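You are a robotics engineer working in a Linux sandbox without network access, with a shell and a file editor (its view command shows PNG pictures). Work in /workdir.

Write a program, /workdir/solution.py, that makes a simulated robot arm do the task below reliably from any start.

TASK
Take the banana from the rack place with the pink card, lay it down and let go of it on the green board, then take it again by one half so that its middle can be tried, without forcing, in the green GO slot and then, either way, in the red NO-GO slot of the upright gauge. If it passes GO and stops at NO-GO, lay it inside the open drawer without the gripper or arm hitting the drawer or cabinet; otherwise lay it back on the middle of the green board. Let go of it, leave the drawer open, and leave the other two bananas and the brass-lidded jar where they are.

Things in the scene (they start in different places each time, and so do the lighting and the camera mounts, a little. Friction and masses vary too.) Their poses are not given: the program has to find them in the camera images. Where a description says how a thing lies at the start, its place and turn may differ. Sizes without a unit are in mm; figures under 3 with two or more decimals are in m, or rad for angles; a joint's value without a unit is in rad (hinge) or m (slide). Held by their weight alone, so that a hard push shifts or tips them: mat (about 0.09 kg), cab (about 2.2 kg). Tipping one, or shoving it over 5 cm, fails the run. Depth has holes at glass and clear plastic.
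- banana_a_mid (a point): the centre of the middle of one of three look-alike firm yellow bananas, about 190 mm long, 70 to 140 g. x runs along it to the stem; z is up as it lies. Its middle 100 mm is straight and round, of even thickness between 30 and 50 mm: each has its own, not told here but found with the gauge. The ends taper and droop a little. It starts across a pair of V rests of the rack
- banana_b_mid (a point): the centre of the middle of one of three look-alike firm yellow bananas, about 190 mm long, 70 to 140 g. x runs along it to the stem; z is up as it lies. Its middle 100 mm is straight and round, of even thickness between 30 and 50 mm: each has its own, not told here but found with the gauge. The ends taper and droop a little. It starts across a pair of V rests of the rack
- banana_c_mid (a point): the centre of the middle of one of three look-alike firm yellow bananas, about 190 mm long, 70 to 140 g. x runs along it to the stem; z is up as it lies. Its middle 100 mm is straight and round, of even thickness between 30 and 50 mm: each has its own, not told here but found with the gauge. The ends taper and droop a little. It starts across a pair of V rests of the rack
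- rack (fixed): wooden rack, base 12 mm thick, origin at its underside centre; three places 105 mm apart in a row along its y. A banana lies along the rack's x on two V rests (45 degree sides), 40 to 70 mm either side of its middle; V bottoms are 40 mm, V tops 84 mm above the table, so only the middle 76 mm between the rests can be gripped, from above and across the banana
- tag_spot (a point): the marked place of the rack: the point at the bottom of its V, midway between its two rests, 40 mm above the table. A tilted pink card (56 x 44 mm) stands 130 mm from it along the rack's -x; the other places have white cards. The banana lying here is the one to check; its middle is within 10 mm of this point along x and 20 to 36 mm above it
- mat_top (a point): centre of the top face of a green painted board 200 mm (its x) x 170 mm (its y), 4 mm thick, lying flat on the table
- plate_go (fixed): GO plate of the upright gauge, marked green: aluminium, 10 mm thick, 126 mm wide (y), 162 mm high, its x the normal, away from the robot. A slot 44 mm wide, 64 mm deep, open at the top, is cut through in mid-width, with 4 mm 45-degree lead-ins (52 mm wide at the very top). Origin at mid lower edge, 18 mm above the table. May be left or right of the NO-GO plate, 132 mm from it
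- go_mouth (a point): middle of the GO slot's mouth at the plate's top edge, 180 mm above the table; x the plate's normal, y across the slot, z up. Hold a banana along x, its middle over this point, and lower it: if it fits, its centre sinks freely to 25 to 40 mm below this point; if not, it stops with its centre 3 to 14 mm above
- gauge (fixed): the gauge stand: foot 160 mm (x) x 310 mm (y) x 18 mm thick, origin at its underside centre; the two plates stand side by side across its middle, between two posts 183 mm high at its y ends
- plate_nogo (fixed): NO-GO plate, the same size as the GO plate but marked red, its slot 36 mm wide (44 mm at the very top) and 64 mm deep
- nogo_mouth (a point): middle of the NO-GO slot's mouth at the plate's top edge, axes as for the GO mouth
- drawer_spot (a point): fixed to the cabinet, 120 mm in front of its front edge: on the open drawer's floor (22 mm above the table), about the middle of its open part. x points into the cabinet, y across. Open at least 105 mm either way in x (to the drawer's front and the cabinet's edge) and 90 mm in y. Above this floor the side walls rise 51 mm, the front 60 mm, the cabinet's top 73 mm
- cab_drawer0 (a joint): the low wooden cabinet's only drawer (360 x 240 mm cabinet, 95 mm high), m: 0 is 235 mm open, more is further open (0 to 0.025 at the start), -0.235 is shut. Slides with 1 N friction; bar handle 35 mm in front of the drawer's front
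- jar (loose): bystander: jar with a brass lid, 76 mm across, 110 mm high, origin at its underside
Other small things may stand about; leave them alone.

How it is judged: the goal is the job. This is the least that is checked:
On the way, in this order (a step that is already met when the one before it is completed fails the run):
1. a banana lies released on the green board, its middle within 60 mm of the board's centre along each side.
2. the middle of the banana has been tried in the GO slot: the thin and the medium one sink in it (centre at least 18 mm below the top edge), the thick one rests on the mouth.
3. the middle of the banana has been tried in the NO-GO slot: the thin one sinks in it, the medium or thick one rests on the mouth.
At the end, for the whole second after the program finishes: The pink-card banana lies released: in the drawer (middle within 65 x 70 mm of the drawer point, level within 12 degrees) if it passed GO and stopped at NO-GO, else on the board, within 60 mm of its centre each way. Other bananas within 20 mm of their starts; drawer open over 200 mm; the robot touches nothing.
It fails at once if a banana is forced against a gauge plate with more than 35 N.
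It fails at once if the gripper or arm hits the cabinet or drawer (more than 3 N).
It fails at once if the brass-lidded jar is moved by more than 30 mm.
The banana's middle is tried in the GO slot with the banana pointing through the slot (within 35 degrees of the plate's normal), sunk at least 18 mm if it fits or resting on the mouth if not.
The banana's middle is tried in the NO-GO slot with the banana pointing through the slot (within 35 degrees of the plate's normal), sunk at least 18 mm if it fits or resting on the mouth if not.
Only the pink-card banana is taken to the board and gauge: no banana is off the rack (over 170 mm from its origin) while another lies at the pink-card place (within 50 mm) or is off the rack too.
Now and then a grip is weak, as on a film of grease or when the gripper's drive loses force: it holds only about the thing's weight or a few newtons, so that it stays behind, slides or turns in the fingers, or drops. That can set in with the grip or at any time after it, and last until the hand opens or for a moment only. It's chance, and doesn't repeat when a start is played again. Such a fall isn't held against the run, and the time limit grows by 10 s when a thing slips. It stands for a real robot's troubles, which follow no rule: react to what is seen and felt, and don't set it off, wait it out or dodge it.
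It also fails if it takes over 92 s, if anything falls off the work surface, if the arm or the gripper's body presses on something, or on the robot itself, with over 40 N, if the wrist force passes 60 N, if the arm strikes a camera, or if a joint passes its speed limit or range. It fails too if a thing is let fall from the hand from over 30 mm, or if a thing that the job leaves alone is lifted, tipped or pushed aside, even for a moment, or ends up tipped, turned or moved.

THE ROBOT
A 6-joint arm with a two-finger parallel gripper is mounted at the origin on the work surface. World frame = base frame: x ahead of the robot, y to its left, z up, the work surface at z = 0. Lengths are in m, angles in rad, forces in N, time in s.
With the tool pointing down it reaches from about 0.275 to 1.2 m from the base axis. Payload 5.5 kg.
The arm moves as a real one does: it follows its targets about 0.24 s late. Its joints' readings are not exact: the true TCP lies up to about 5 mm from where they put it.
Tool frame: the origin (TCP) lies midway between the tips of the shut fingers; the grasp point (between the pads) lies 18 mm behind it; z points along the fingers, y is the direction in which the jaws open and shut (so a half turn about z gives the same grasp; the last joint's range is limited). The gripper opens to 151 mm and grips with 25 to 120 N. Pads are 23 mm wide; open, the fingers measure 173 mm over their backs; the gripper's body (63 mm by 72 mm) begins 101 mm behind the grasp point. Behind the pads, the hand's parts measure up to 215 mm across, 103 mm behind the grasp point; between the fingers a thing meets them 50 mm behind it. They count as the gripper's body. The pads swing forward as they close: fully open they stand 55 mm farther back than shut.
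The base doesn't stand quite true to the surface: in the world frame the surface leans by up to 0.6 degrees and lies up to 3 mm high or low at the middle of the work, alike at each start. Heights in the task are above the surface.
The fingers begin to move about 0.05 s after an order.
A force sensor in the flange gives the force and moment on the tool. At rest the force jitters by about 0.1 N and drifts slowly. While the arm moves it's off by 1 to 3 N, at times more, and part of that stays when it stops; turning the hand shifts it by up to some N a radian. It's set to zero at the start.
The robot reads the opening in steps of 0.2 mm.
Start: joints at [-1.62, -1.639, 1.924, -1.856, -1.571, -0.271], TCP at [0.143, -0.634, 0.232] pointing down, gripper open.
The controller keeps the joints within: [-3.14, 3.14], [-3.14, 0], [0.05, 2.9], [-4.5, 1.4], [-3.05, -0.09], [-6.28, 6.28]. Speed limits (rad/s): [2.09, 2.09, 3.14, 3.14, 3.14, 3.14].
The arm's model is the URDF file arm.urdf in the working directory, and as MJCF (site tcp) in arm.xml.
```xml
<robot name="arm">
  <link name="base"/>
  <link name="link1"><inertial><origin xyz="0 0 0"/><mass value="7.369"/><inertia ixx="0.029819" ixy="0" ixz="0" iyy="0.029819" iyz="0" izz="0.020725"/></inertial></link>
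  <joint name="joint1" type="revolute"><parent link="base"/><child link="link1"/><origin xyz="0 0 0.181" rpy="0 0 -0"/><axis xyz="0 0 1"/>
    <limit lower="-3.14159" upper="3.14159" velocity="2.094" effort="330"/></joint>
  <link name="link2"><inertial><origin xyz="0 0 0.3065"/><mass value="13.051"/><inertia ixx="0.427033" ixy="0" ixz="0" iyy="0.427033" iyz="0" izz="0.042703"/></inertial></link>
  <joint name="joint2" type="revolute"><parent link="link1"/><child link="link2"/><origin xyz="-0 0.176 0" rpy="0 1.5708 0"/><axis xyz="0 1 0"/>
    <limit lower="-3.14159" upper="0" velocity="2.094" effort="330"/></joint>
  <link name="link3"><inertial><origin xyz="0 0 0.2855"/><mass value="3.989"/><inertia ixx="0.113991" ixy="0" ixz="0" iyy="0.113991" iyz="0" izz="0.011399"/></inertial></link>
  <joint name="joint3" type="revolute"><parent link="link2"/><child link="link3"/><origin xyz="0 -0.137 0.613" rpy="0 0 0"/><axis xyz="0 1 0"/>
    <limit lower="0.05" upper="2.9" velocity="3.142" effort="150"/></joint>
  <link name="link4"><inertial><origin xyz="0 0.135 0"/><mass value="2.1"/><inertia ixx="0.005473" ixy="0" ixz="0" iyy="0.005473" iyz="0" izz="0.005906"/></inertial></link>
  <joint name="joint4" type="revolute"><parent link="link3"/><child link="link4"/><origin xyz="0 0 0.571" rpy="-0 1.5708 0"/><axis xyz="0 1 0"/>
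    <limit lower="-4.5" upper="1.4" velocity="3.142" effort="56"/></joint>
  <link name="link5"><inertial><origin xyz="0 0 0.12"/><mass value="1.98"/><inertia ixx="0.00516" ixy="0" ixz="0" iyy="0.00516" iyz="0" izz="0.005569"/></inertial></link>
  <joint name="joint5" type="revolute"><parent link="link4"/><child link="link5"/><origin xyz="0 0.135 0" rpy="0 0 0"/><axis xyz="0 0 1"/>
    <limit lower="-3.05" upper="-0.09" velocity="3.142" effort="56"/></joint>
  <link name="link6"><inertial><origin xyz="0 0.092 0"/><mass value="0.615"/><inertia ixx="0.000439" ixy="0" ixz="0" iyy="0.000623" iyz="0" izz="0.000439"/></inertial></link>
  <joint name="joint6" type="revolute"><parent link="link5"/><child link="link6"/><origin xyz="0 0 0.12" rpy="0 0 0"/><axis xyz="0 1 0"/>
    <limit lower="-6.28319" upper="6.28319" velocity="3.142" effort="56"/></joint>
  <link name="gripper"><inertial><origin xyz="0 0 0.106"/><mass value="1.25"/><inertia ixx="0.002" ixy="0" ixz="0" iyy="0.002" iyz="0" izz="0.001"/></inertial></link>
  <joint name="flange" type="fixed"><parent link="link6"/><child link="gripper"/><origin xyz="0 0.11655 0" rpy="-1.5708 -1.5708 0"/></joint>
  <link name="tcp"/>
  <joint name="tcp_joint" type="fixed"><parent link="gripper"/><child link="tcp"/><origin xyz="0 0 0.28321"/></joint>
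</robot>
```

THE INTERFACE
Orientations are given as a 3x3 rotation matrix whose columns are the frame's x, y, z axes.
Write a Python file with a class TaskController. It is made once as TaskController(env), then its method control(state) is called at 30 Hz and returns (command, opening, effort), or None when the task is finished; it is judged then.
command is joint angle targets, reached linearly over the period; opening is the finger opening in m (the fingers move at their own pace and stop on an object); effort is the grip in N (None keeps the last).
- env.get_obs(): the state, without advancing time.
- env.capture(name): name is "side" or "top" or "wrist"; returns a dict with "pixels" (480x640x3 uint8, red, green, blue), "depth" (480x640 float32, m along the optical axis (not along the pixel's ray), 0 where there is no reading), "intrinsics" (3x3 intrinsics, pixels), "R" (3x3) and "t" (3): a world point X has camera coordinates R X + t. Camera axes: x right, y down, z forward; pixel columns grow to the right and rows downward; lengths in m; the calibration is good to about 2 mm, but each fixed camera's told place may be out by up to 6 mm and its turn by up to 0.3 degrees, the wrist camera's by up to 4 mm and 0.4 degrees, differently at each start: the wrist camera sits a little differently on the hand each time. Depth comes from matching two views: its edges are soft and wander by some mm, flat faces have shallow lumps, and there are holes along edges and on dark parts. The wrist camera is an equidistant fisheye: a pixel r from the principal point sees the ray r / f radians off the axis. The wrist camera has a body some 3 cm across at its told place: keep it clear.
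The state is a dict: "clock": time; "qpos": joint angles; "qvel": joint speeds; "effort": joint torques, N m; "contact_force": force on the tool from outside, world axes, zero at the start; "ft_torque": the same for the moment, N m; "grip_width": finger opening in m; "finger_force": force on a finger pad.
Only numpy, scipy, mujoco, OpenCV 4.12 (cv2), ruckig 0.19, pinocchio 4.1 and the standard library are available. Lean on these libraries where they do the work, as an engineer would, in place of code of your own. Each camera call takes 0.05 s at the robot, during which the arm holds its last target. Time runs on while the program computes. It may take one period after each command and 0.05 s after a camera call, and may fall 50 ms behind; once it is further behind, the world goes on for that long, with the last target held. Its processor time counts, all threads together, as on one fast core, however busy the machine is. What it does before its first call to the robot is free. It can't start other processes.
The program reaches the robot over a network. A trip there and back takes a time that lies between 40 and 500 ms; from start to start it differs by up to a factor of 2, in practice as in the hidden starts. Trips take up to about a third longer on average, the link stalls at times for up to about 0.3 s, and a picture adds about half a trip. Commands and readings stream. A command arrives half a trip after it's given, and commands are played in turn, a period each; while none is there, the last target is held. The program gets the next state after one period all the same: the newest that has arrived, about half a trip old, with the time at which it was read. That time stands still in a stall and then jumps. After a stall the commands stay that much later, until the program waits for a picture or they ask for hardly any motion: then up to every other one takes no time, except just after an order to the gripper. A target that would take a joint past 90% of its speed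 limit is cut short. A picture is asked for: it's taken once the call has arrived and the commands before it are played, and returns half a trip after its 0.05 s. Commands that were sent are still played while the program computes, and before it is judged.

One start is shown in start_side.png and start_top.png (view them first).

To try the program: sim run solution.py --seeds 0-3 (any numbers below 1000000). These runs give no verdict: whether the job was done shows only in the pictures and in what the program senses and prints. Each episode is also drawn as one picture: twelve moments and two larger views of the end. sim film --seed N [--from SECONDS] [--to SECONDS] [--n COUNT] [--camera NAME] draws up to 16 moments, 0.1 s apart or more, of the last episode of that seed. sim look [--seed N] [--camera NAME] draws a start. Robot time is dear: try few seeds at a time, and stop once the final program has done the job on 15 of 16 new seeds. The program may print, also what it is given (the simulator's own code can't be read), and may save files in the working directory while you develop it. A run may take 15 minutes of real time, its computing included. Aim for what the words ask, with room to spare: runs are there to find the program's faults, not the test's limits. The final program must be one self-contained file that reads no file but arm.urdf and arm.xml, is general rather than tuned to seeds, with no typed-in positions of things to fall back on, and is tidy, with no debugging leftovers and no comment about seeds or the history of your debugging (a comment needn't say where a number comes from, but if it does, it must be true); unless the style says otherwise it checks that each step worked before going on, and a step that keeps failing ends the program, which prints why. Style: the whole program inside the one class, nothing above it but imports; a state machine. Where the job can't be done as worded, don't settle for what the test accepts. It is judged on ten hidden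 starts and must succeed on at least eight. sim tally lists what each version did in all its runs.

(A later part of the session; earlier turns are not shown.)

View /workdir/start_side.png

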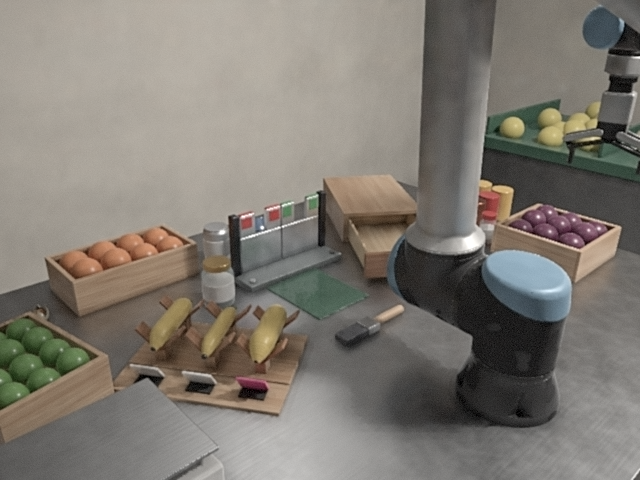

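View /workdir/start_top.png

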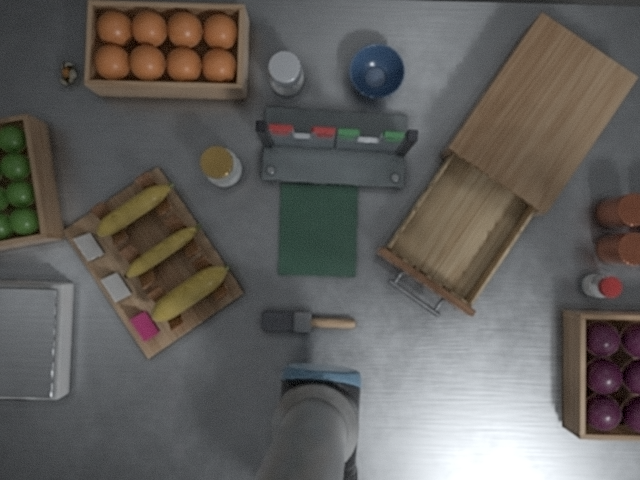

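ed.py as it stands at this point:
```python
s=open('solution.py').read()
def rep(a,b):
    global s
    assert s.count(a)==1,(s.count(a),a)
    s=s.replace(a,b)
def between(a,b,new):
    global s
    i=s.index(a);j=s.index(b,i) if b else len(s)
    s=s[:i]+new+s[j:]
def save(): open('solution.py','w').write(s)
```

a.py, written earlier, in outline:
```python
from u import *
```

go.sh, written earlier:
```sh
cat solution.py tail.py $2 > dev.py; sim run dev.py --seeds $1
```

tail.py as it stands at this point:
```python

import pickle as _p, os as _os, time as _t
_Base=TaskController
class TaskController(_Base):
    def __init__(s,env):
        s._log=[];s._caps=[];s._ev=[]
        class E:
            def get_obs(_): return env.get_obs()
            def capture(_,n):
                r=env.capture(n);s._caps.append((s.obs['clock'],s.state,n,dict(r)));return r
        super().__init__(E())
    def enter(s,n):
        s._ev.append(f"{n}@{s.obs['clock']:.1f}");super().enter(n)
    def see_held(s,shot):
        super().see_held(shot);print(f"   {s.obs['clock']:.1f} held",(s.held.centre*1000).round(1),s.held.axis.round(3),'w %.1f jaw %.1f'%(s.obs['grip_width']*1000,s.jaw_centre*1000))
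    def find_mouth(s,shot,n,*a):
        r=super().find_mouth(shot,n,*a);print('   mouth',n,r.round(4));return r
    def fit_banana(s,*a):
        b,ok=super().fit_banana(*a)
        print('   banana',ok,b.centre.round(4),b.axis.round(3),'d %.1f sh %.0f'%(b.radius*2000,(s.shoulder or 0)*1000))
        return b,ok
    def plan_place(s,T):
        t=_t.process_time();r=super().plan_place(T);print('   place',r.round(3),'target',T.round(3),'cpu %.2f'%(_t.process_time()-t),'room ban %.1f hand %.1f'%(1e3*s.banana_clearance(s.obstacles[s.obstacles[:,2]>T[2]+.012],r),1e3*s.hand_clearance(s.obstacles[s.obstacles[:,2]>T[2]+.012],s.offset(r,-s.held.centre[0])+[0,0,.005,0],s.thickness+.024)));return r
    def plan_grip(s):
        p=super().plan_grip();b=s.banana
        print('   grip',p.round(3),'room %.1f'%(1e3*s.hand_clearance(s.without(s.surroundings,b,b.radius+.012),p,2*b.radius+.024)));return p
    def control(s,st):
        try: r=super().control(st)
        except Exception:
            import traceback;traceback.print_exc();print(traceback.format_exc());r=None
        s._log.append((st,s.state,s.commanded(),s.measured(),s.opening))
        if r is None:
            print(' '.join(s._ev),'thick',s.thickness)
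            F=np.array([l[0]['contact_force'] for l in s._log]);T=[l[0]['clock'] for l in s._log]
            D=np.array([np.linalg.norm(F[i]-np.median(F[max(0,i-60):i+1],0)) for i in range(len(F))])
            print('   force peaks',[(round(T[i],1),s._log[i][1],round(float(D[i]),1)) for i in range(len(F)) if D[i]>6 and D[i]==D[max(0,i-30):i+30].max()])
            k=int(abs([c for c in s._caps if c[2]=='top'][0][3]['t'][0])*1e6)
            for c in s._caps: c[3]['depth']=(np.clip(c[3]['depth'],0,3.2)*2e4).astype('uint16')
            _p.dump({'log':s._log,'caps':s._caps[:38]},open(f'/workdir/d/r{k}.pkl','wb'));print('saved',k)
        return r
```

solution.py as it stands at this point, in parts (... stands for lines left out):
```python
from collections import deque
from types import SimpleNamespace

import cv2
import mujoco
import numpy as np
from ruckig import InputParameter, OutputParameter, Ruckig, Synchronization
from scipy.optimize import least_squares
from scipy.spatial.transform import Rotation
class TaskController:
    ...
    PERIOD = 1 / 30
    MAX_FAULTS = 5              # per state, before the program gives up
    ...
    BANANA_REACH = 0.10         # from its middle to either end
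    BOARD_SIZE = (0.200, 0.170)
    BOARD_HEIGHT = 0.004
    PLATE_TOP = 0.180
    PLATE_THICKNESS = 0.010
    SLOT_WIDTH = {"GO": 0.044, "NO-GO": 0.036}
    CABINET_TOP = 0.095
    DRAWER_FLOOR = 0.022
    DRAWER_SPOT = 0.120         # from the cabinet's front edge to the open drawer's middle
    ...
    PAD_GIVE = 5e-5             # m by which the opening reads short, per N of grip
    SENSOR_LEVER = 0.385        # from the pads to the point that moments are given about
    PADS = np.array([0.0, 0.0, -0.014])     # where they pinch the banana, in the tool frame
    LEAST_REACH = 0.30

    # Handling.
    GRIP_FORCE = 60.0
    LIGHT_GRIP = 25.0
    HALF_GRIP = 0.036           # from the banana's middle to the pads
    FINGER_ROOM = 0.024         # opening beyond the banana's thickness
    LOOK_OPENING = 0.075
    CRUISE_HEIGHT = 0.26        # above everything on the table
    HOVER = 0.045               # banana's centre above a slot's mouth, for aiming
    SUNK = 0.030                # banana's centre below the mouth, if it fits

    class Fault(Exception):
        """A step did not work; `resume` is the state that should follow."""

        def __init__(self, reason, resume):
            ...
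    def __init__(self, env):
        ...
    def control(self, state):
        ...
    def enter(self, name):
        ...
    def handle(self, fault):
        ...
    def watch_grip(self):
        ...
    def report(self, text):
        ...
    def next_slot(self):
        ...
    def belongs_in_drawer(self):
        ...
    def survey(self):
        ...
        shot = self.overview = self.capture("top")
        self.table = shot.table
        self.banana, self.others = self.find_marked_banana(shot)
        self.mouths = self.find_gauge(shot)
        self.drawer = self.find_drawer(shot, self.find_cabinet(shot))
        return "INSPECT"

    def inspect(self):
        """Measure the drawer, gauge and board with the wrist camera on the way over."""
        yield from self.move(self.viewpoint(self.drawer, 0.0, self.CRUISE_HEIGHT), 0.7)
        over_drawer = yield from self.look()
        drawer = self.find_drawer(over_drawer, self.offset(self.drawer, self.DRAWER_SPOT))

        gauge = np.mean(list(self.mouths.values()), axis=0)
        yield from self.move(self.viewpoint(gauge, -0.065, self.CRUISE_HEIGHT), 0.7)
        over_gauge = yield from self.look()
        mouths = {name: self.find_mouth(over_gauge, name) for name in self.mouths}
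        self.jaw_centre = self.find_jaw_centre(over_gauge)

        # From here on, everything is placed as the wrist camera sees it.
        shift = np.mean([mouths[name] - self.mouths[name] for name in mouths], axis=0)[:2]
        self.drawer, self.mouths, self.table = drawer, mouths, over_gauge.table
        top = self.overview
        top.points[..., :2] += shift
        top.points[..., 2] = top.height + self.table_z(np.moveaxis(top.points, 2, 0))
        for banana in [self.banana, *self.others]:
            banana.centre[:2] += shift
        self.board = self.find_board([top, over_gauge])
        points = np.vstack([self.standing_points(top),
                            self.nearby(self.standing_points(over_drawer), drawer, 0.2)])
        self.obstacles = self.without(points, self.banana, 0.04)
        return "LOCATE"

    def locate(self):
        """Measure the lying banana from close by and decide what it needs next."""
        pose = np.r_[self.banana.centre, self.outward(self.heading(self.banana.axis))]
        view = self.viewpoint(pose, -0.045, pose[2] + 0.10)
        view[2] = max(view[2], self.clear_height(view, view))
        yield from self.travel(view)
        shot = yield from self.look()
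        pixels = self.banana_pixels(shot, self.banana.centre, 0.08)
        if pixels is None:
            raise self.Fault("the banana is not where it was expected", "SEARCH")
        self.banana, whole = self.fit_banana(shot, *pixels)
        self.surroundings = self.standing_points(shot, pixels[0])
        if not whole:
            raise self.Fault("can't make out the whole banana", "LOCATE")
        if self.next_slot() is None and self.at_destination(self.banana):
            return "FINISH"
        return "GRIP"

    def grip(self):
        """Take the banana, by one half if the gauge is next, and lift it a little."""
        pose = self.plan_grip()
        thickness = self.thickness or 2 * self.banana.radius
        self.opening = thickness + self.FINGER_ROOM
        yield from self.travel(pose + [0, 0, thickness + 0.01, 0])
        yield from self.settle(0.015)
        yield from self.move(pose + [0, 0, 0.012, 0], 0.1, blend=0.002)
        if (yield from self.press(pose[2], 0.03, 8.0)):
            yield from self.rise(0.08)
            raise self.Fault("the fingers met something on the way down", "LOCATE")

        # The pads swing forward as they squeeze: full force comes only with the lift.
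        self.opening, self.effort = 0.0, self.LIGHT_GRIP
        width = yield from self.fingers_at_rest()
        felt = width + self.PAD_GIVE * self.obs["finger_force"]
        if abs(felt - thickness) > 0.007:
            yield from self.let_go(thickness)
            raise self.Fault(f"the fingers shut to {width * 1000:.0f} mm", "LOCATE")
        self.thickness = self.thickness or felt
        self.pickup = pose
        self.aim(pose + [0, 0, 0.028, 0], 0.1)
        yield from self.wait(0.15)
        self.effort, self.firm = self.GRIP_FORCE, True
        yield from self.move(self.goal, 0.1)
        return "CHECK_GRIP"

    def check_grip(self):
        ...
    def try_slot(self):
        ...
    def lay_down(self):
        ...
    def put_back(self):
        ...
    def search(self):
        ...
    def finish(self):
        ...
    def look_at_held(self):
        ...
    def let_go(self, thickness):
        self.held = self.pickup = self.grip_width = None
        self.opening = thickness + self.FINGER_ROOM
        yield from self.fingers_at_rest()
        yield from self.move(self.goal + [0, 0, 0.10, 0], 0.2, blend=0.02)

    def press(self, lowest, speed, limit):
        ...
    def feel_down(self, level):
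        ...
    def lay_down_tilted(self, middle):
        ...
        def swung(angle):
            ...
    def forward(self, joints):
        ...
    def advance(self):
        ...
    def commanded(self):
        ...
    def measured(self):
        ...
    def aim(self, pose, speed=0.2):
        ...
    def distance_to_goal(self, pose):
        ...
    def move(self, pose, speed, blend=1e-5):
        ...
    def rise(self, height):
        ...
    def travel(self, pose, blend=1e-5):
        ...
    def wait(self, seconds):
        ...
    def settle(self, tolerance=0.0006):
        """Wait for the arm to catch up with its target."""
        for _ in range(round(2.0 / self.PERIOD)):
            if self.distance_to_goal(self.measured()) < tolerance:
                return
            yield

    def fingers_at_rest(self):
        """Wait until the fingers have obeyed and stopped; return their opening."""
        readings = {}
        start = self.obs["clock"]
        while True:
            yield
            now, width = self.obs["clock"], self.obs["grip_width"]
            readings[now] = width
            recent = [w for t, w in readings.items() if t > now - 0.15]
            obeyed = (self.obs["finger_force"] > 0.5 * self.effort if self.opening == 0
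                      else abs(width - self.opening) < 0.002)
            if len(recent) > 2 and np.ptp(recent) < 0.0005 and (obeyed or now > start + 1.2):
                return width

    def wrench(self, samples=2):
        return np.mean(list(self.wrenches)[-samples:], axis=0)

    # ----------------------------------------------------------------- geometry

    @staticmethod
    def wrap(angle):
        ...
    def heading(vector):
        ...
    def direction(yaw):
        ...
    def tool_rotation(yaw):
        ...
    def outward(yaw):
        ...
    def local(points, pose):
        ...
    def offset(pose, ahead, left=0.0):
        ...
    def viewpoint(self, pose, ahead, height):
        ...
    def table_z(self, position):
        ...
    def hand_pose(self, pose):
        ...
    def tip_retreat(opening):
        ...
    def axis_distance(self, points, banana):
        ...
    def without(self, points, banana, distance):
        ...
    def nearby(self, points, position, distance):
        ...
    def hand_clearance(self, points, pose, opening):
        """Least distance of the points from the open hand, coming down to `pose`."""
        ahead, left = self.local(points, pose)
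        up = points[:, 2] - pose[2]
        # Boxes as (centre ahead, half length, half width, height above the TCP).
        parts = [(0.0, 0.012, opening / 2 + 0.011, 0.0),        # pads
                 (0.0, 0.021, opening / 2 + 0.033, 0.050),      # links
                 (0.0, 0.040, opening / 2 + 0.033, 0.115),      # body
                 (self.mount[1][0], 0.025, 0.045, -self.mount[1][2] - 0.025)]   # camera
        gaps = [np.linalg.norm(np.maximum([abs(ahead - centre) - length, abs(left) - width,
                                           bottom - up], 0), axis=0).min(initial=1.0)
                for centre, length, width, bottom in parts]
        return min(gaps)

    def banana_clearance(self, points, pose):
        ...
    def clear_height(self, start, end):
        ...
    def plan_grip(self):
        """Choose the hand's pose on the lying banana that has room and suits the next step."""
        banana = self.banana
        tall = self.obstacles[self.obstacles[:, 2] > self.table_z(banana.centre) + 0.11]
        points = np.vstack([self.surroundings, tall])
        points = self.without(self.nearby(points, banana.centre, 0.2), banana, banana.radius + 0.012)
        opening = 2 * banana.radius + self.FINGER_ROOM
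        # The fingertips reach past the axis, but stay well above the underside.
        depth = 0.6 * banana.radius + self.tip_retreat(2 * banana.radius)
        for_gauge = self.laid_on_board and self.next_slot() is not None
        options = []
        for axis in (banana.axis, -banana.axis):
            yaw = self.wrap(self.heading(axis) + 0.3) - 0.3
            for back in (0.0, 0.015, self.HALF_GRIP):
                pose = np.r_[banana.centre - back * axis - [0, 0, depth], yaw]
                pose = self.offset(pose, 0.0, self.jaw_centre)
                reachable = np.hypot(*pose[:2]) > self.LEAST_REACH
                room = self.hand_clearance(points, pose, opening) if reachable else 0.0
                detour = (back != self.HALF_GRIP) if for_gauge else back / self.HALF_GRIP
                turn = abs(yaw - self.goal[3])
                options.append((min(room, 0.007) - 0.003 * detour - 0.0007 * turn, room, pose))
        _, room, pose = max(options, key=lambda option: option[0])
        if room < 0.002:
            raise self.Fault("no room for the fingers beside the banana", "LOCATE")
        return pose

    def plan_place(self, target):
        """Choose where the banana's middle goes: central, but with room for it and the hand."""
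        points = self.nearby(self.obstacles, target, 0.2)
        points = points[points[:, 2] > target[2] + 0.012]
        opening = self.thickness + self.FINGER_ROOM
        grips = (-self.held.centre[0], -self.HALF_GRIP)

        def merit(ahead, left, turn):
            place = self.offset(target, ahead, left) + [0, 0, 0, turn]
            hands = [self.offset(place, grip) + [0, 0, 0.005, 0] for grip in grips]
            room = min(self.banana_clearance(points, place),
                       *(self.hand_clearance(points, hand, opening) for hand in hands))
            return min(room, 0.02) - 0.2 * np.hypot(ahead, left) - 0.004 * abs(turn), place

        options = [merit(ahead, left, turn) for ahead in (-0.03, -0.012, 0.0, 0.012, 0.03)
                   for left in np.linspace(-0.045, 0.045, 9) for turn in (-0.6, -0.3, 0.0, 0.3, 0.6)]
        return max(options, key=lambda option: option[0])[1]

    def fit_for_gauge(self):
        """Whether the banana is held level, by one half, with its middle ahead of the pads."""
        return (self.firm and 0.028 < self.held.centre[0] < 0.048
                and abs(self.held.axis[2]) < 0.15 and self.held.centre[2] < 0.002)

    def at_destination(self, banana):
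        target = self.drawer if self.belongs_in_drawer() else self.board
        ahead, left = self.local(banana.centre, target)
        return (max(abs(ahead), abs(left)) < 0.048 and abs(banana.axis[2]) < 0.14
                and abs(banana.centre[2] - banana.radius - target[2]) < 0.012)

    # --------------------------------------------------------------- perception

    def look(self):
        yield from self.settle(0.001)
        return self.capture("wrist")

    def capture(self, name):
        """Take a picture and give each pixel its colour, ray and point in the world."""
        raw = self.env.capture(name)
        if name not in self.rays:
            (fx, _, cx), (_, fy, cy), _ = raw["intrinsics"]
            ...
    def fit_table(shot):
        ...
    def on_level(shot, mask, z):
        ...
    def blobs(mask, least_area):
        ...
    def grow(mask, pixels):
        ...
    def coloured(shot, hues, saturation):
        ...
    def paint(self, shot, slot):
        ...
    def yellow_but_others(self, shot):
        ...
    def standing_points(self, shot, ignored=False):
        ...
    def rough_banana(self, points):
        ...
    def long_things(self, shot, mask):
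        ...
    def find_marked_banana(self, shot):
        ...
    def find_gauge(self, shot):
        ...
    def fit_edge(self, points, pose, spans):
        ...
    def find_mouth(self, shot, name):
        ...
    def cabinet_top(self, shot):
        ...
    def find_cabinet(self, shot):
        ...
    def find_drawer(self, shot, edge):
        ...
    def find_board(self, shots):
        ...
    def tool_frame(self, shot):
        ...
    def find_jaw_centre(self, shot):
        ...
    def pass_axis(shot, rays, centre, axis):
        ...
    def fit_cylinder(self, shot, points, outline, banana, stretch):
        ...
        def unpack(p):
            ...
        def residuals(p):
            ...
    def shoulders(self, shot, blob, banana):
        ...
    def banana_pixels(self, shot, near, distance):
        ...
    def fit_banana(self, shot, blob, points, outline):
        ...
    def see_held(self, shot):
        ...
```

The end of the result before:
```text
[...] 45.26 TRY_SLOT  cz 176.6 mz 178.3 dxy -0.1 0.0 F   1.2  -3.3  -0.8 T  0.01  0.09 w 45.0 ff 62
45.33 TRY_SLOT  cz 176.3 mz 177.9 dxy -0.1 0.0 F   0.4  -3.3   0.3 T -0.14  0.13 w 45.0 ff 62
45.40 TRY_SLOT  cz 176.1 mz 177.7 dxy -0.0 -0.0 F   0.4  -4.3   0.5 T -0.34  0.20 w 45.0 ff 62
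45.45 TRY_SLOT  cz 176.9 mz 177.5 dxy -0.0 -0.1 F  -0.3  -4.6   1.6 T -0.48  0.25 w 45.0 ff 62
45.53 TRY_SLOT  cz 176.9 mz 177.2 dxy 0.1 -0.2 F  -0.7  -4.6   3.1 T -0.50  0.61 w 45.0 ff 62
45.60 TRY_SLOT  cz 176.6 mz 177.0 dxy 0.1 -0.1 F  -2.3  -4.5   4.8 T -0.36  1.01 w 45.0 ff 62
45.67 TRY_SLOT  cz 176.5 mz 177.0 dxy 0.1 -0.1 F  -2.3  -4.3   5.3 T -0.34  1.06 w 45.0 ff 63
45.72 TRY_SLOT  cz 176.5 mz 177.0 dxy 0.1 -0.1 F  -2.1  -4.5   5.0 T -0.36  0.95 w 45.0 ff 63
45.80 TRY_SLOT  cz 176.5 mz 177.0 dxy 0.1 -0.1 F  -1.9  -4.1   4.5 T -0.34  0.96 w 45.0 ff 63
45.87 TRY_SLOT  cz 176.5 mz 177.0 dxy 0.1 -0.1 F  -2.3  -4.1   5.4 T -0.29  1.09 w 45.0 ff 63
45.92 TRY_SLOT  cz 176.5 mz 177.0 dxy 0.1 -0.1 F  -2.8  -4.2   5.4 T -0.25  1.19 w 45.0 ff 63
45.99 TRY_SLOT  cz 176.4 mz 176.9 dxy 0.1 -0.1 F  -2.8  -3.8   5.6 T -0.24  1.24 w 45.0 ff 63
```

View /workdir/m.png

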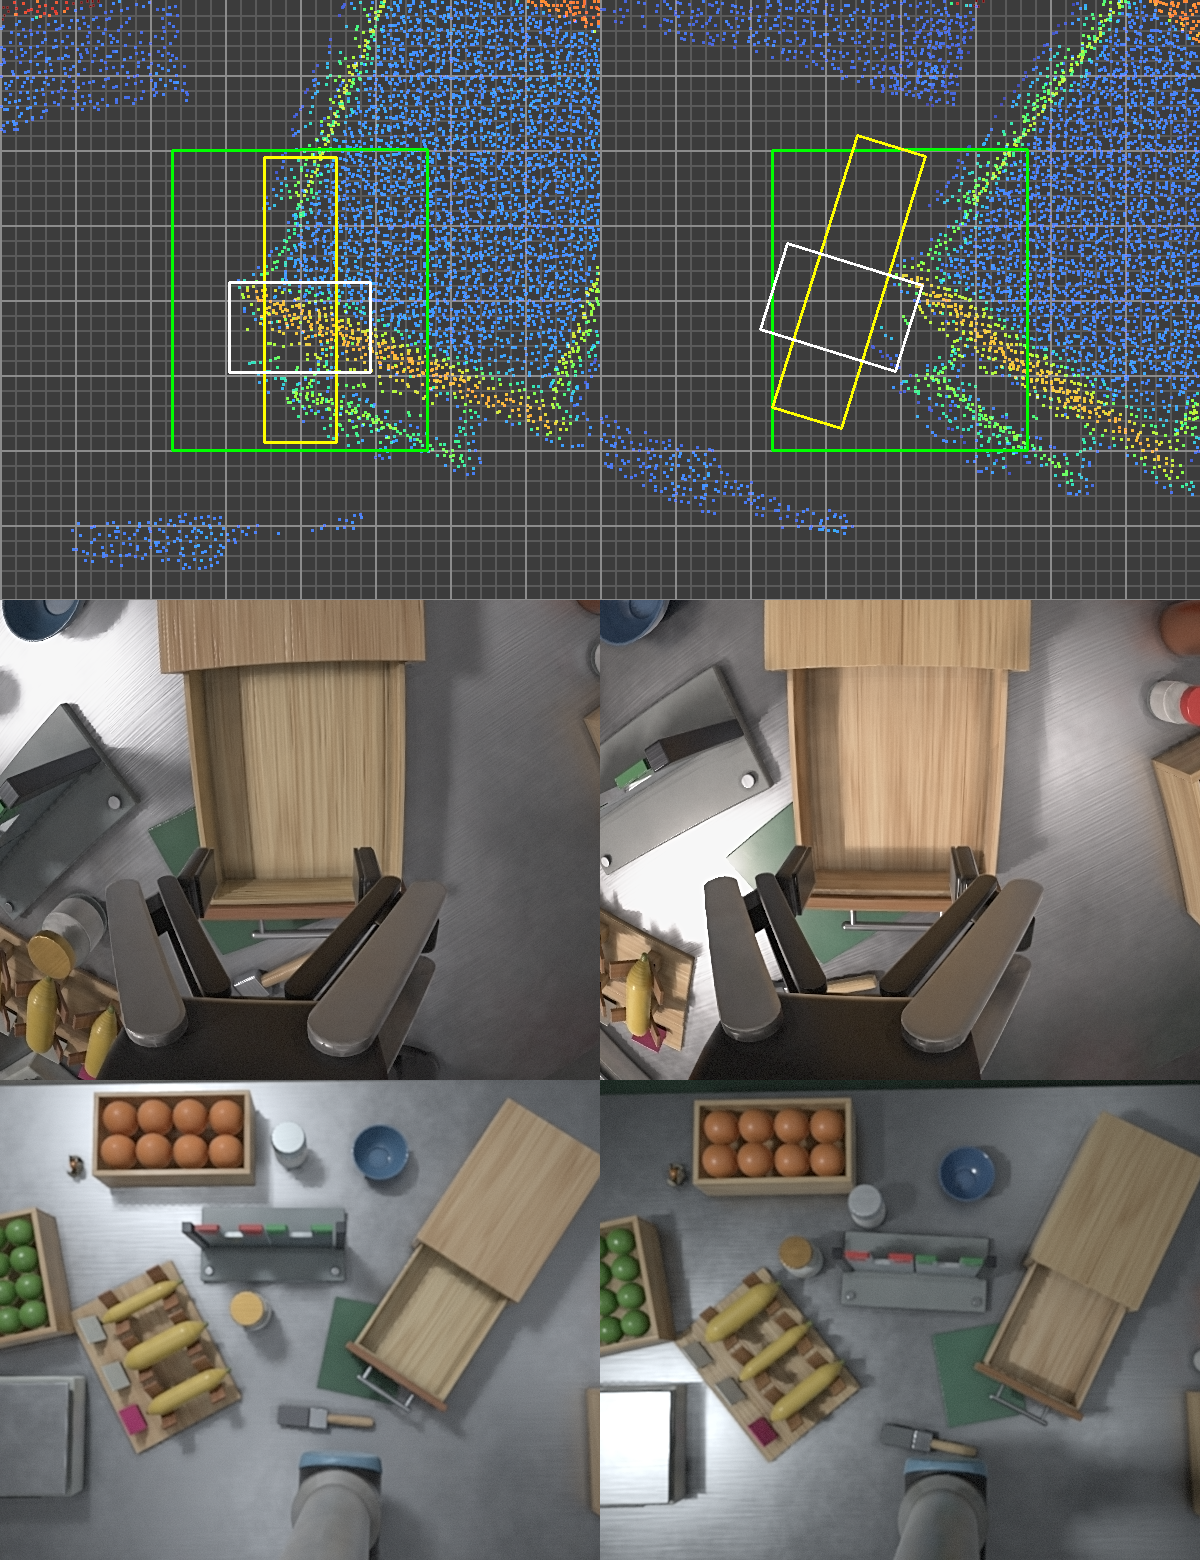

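```bash
cd /workdir; python - <<'E'
from ed import *
rep("FINGER_ROOM = 0.024 ","FINGER_ROOM = 0.014 ")
rep("    LOOK_OPENING = 0.075\n","    LEAST_ROOM = 0.003          # between the hand or the banana and anything else\n    LOOK_OPENING = 0.075\n")
between("    def inspect(self):","    def locate(self):",'''    def inspect(self):
        """Measure the drawer, gauge and board with the wrist camera on the way over."""
        top = self.overview
        yield from self.move(self.viewpoint(self.drawer, 0.0, self.CRUISE_HEIGHT), 0.7)
        over_drawer = yield from self.look()
        drawer = self.find_drawer(over_drawer, self.offset(self.drawer, self.DRAWER_SPOT))

        gauge = np.mean(list(self.mouths.values()), axis=0)
        yield from self.move(self.viewpoint(gauge, -0.065, self.CRUISE_HEIGHT), 0.7)
        over_gauge = yield from self.look()
        mouths = {name: self.find_mouth(over_gauge, name) for name in self.mouths}
        self.jaw_centre = self.find_jaw_centre(over_gauge)

        board = self.find_board([top])
        yield from self.move(self.viewpoint(board, -0.035, self.CRUISE_HEIGHT), 0.7)
        over_board = yield from self.look()

        # From here on, everything is placed as the wrist camera sees it.
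        shift = np.mean([mouths[name] - self.mouths[name] for name in mouths], axis=0)[:2]
        self.drawer, self.mouths, self.table = drawer, mouths, over_board.table
        top.points[..., :2] += shift
        top.points[..., 2] = top.height + self.table_z(np.moveaxis(top.points, 2, 0))
        for banana in [self.banana, *self.others]:
            banana.centre[:2] += shift
        self.board = self.find_board([top, over_board])

        def near_board(points):
            ahead, left = self.local(points, board)
            return (abs(ahead - 0.015) < 0.105) & (abs(left) < 0.15)

        far = np.vstack([self.standing_points(top),
                         self.nearby(self.standing_points(over_drawer), drawer, 0.2)])
        close = self.standing_points(over_board)
        tall = far[:, 2] > self.table_z(board) + 0.1
        points = np.vstack([far[tall | ~near_board(far)], close[near_board(close)]])
        self.obstacles = self.without(points, self.banana, 0.04)
        return "LOCATE"

''')
rep('''        thickness = self.thickness or 2 * self.banana.radius
        self.opening = thickness + self.FINGER_ROOM
''','''        thickness = self.thickness or 2 * self.banana.radius + 0.003    # its shaded rim is missed
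        self.opening = thickness + self.FINGER_ROOM
''')
rep('''        self.opening, self.effort = 0.0, self.LIGHT_GRIP
        width = yield from self.fingers_at_rest()
''','''        self.opening, self.effort = 0.0, self.LIGHT_GRIP
        self.aim(pose + [0, 0, 0.0015, 0], 0.02)
        width = yield from self.fingers_at_rest(below=thickness + self.FINGER_ROOM / 2)
''')
rep('''        # The pads swing forward as they squeeze: full force comes only with the lift.
''','''        # The pads swing forward as they shut: the hand eases up, and full force comes with the lift.
''')
rep('''        self.aim(pose + [0, 0, 0.028, 0], 0.1)
        yield from self.wait(0.15)
        self.effort, self.firm = self.GRIP_FORCE, True
        yield from self.move(self.goal, 0.1)
''','''        yield from self.move(pose + [0, 0, 0.028, 0], 0.1)
        self.effort, self.firm = self.GRIP_FORCE, True
''')
rep('''        self.opening = thickness + self.FINGER_ROOM
        yield from self.fingers_at_rest()
''','''        self.opening = thickness + self.FINGER_ROOM
        yield from self.fingers_at_rest(above=self.opening - 0.002)
''')
between("    def fingers_at_rest","    def wrench",'''    def fingers_at_rest(self, above=-np.inf, below=np.inf):
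        """Wait, for a while, until the opening is steady and within bounds; return it."""
        readings = {}
        start = self.obs["clock"]
        while True:
            yield
            now, width = self.obs["clock"], self.obs["grip_width"]
            readings[now] = width
            recent = [reading for time, reading in readings.items() if time > now - 0.15]
            if (len(recent) > 3 and np.ptp(recent) < 0.0005 and above < width < below) or now > start + 1.5:
                return width

''')
rep('''                 (0.0, 0.021, opening / 2 + 0.033, 0.050),      # links
''','''                 (0.0, 0.014, opening / 2 + 0.018, 0.042),      # knuckles
                 (0.0, 0.022, opening / 2 + 0.033, 0.063),      # links
''')
rep("        opening = 2 * banana.radius + self.FINGER_ROOM\n","        opening = (self.thickness or 2 * banana.radius) + self.FINGER_ROOM\n")
rep('''                options.append((min(room, 0.007) - 0.003 * detour - 0.0007 * turn, room, pose))
        _, room, pose = max(options, key=lambda option: option[0])
        if room < 0.002:
            raise self.Fault("no room for the fingers beside the banana", "LOCATE")
        return pose
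''','''                if room > self.LEAST_ROOM:
                    options.append((min(room, 0.01) - 0.01 * detour - 0.001 * turn, pose))
        if not options:
            raise self.Fault("no room for the fingers beside the banana", "LOCATE")
        return max(options, key=lambda option: option[0])[1]
''')
between("    def plan_place","    def fit_for_gauge",'''    def plan_place(self, target):
        """Choose where the banana's middle goes: as central as room for it and the hand allows."""
        points = self.nearby(self.obstacles, target, 0.2)
        points = points[points[:, 2] > target[2] + 0.012]
        opening = self.thickness + self.FINGER_ROOM
        ample = 0.02

        def merit(option):
            ahead, left, turn = option
            place = self.offset(target, ahead, left) + [0, 0, 0, turn]

            def room_for_hand(pose, back):
                hand = self.offset(pose, -back) + [0, 0, 0.2 * self.thickness - 0.002, 0]
                return self.hand_clearance(points, hand, opening)

            room = min(ample, self.banana_clearance(points, place))
            if room > 0:
                room = min(room, room_for_hand(place, self.held.centre[0]))
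            if room > 0 and self.next_slot():
                room = min(room, max(room_for_hand(place, self.HALF_GRIP),
                                     room_for_hand(place + [0, 0, 0, np.pi], self.HALF_GRIP) - 0.002))
            cost = 0.15 * np.hypot(ahead, left) + 0.004 * abs(turn) + (room < self.LEAST_ROOM)
            return room - cost, room, option, place

        # A coarse grid, then a finer one around its best.
        limits = np.array([self.OFF_CENTRE, self.OFF_CENTRE, 0.8])
        grid = np.array(list(product(np.linspace(-1, 1, 7), repeat=3))) * limits
        best = max(map(merit, grid), key=lambda result: result[0])
        grid = np.clip(best[2] + grid[::2] / 4, -limits, limits)
        _, room, _, place = max(best, *map(merit, grid), key=lambda result: result[0])
        if room < self.LEAST_ROOM:
            raise self.Fault("no room to lay the banana down", "LAY_DOWN")
        return place

''')
rep("from collections import deque\n","from collections import deque\nfrom itertools import product\n")
rep("    LOOK_OPENING = 0.075\n","    OFF_CENTRE = 0.051          # the furthest from a place's middle that the banana is laid\n    LOOK_OPENING = 0.075\n")
rep("max(abs(ahead), abs(left)) < 0.048","max(abs(ahead), abs(left)) < self.OFF_CENTRE + 0.005")
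save()
t=open('tail.py').read().replace("+.024","+.014");open('tail.py','w').write(t)
t=open('re_.py').read().replace("[2,3])","[2,3,4])").replace("range(4,","range(5,").replace("i==4","i==5").replace("i>4","i>5");open('re_.py','w').write(t)
E
rm d/r*.pkl; sh go.sh 22,37,30
```

```text
seed 22: ran (14.45 s, 0.11 s of it while the program computed)
  peaks (forces smoothed over 0.04 s; joint_speed as a share of its limit): {'wrist_N': 20.81, 'joint_speed': 0.7}
  printed:
       mouth GO [ 0.6778  0.06    0.178  -0.002 ]
       mouth NO-GO [ 0.678   0.192   0.1784 -0.0019]
       banana True [0.3673 0.2986 0.071 ] [-0.473  0.881 -0.001] d 37.0 sh 69
       grip [ 0.368  0.299  0.058 -1.078] room 28.1
       12.8 held [  0.9  -0.2 -12.3] [ 1.     0.019 -0.015] w 36.3 jaw 1.1
    [ 12.8 s] LAY_DOWN: no room to lay the banana down
    [ 12.8 s] LAY_DOWN: no room to lay the banana down
    [ 12.8 s] LAY_DOWN: no room to lay the banana down
    [ 12.8 s] LAY_DOWN: no room to lay the banana down
    [ 12.8 s] giving up, LAY_DOWN keeps failing: no room to lay the banana down
    SURVEY@0.0 INSPECT@0.0 LOCATE@6.3 GRIP@8.5 CHECK_GRIP@12.2 LAY_DOWN@12.8 LAY_DOWN@12.8 LAY_DOWN@12.8 LAY_DOWN@12.8 LAY_DOWN@12.8 FAILED@12.8 thick 0.03978214688885212
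       force peaks [(11.6, 'GRIP', 36.2)]
    saved 26151
seed 37: ran (52.33 s, 0.12 s of it while the program computed)
  peaks (forces smoothed over 0.04 s; joint_speed as a share of its limit): {'wrist_N': 10.21, 'joint_speed': 0.85}
  printed:
       mouth GO [ 0.6279 -0.0265  0.1766 -0.0629]
       mouth NO-GO [ 0.6363  0.105   0.1767 -0.0677]
       banana True [0.3812 0.2668 0.0689] [-0.626  0.78  -0.002] d 36.7 sh 71
       grip [ 0.381  0.267  0.056 -0.894] room 26.4
       11.6 held [  0.9  -1.4 -12.6] [ 1.     0.011 -0.001] w 39.0 jaw -0.1
       place [ 0.375 -0.043  0.004  0.009] target [ 0.407 -0.09   0.004  0.142] cpu 0.07 room ban 12.2 hand 10.2
       13.8 held [  0.8  -0.3 -11.9] [1.   0.01 0.  ] w 39.0 jaw -0.1
       banana True [ 0.3771 -0.0439  0.0242] [-1.    -0.016  0.003] d 38.4 sh 71
       grip [ 0.341 -0.045  0.01   0.016] room 13.1
       22.6 held [32.7  0.2 -9.9] [ 0.999 -0.01   0.05 ] w 36.5 jaw -0.1
       24.3 held [ 32.7  -0.5 -10.4] [0.999 0.013 0.051] w 36.5 jaw -0.1
       26.1 held [ 32.7  -0.6 -10.2] [0.999 0.008 0.047] w 36.5 jaw -0.1
       mouth GO [ 0.6274 -0.0266  0.1766 -0.057 ]
       34.7 held [ 32.8  -0.8 -10.2] [0.999 0.013 0.051] w 36.5 jaw -0.1
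    [ 35.9 s] GO: sinks, centre -29 mm from the top edge
       37.2 held [ 32.8  -0.6 -10.3] [0.999 0.008 0.051] w 36.5 jaw -0.1
       mouth NO-GO [ 0.6371  0.1048  0.1766 -0.0612]
       42.2 held [ 32.8  -0.7 -10.8] [0.999 0.009 0.035] w 36.5 jaw -0.1
    [ 43.0 s] NO-GO: rests on the mouth, centre +5 mm from the top edge
       place [ 0.482 -0.244  0.02  -1.018] target [ 0.482 -0.244  0.02  -0.485] cpu 0.05 room ban 21.1 hand 28.6
       44.8 held [ 32.7  -0.4 -10.4] [ 0.999 -0.003  0.047] w 36.5 jaw -0.1
       banana True [ 0.4822 -0.2443  0.0416] [-0.528  0.849 -0.001] d 36.9 sh 71
    [ 50.9 s] done: the banana lies in the drawer
    SURVEY@0.0 INSPECT@0.0 LOCATE@5.5 GRIP@7.6 CHECK_GRIP@11.0 LAY_DOWN@11.6 LOCATE@17.6 GRIP@18.6 CHECK_GRIP@22.1 TRY_SLOT@22.6 TRY_SLOT@35.9 LAY_DOWN@43.0 LOCATE@49.7 FINISH@50.7 DONE@50.9 thick 0.03979989873158932
       force peaks [(10.4, 'GRIP', 16.1), (13.2, 'LAY_DOWN', 6.3), (21.6, 'GRIP', 17.0), (42.4, 'TRY_SLOT', 7.8)]
    saved 33639
seed 30: ran (57.93 s, 0.15 s of it while the program computed)
  peaks (forces smoothed over 0.04 s; joint_speed as a share of its limit): {'wrist_N': 12.99, 'joint_speed': 0.79}
  printed:
       mouth GO [ 0.7106 -0.0047  0.1784  0.1262]
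       mouth NO-GO [0.6937 0.1253 0.1798 0.1293]
       banana True [0.5582 0.3471 0.0635] [-0.364  0.931 -0.002] d 30.5 sh 69
       grip [ 0.558  0.347  0.053 -1.198] room 27.3
       11.7 held [-1.4  1.  -8.2] [ 1.    -0.011 -0.006] w 27.6 jaw 0.1
       place [ 0.412 -0.03   0.008  0.09 ] target [ 0.417 -0.034  0.008  0.157] cpu 0.11 room ban 33.4 hand 20.5
       14.3 held [ 0.7  0.3 -8.8] [ 1.     0.004 -0.015] w 27.6 jaw 0.1
       banana True [ 0.4135 -0.0285  0.023 ] [-0.997 -0.081  0.003] d 30.2 sh 69
       grip [ 0.378 -0.031  0.013  0.081] room 24.3
       24.5 held [36.8  0.6 -8.7] [1.    0.011 0.007] w 27.6 jaw 0.1
       26.1 held [36.8  0.5 -8.8] [1.    0.002 0.007] w 27.6 jaw 0.1
       27.9 held [34.8  0.4 -8.8] [ 1.    -0.002  0.007] w 27.6 jaw 0.1
       mouth GO [ 0.7107 -0.0063  0.1788  0.1125]
       36.2 held [34.8  0.4 -8.9] [1.    0.002 0.01 ] w 27.6 jaw 0.1
    [ 37.5 s] GO: sinks, centre -29 mm from the top edge
       38.8 held [34.8  0.4 -8.9] [1.    0.001 0.005] w 27.6 jaw 0.1
       mouth NO-GO [0.695  0.1244 0.1789 0.1159]
       47.5 held [34.8  0.4 -8.9] [1.    0.002 0.005] w 27.6 jaw 0.1
    [ 48.8 s] NO-GO: sinks, centre -29 mm from the top edge
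       place [ 0.412 -0.03   0.008  0.09 ] target [ 0.417 -0.034  0.008  0.157] cpu 0.05 room ban 33.4 hand 20.8
       50.5 held [36.8  0.5 -8.8] [1.    0.005 0.004] w 27.6 jaw 0.1
       banana True [ 0.4139 -0.0296  0.0228] [-0.996 -0.086  0.007] d 30.7 sh 69
    [ 56.5 s] done: the banana lies on the board
    SURVEY@0.0 INSPECT@0.0 LOCATE@5.6 GRIP@7.8 CHECK_GRIP@11.2 LAY_DOWN@11.7 LOCATE@19.5 GRIP@20.7 CHECK_GRIP@23.9 TRY_SLOT@24.5 TRY_SLOT@37.5 LAY_DOWN@48.8 LOCATE@55.5 FINISH@56.4 DONE@56.5 thick 0.031538407226800916
       force peaks [(18.7, 'LAY_DOWN', 15.1), (23.4, 'GRIP', 7.7), (54.7, 'LAY_DOWN', 11.7)]
    saved 16860
seed 22 drawn, picture: /workdir/pics/film_19_22.png
seed 30 drawn, picture: /workdir/pics/film_19_30.png
seed 37 drawn, picture: /workdir/pics/film_19_37.png
3 run
```

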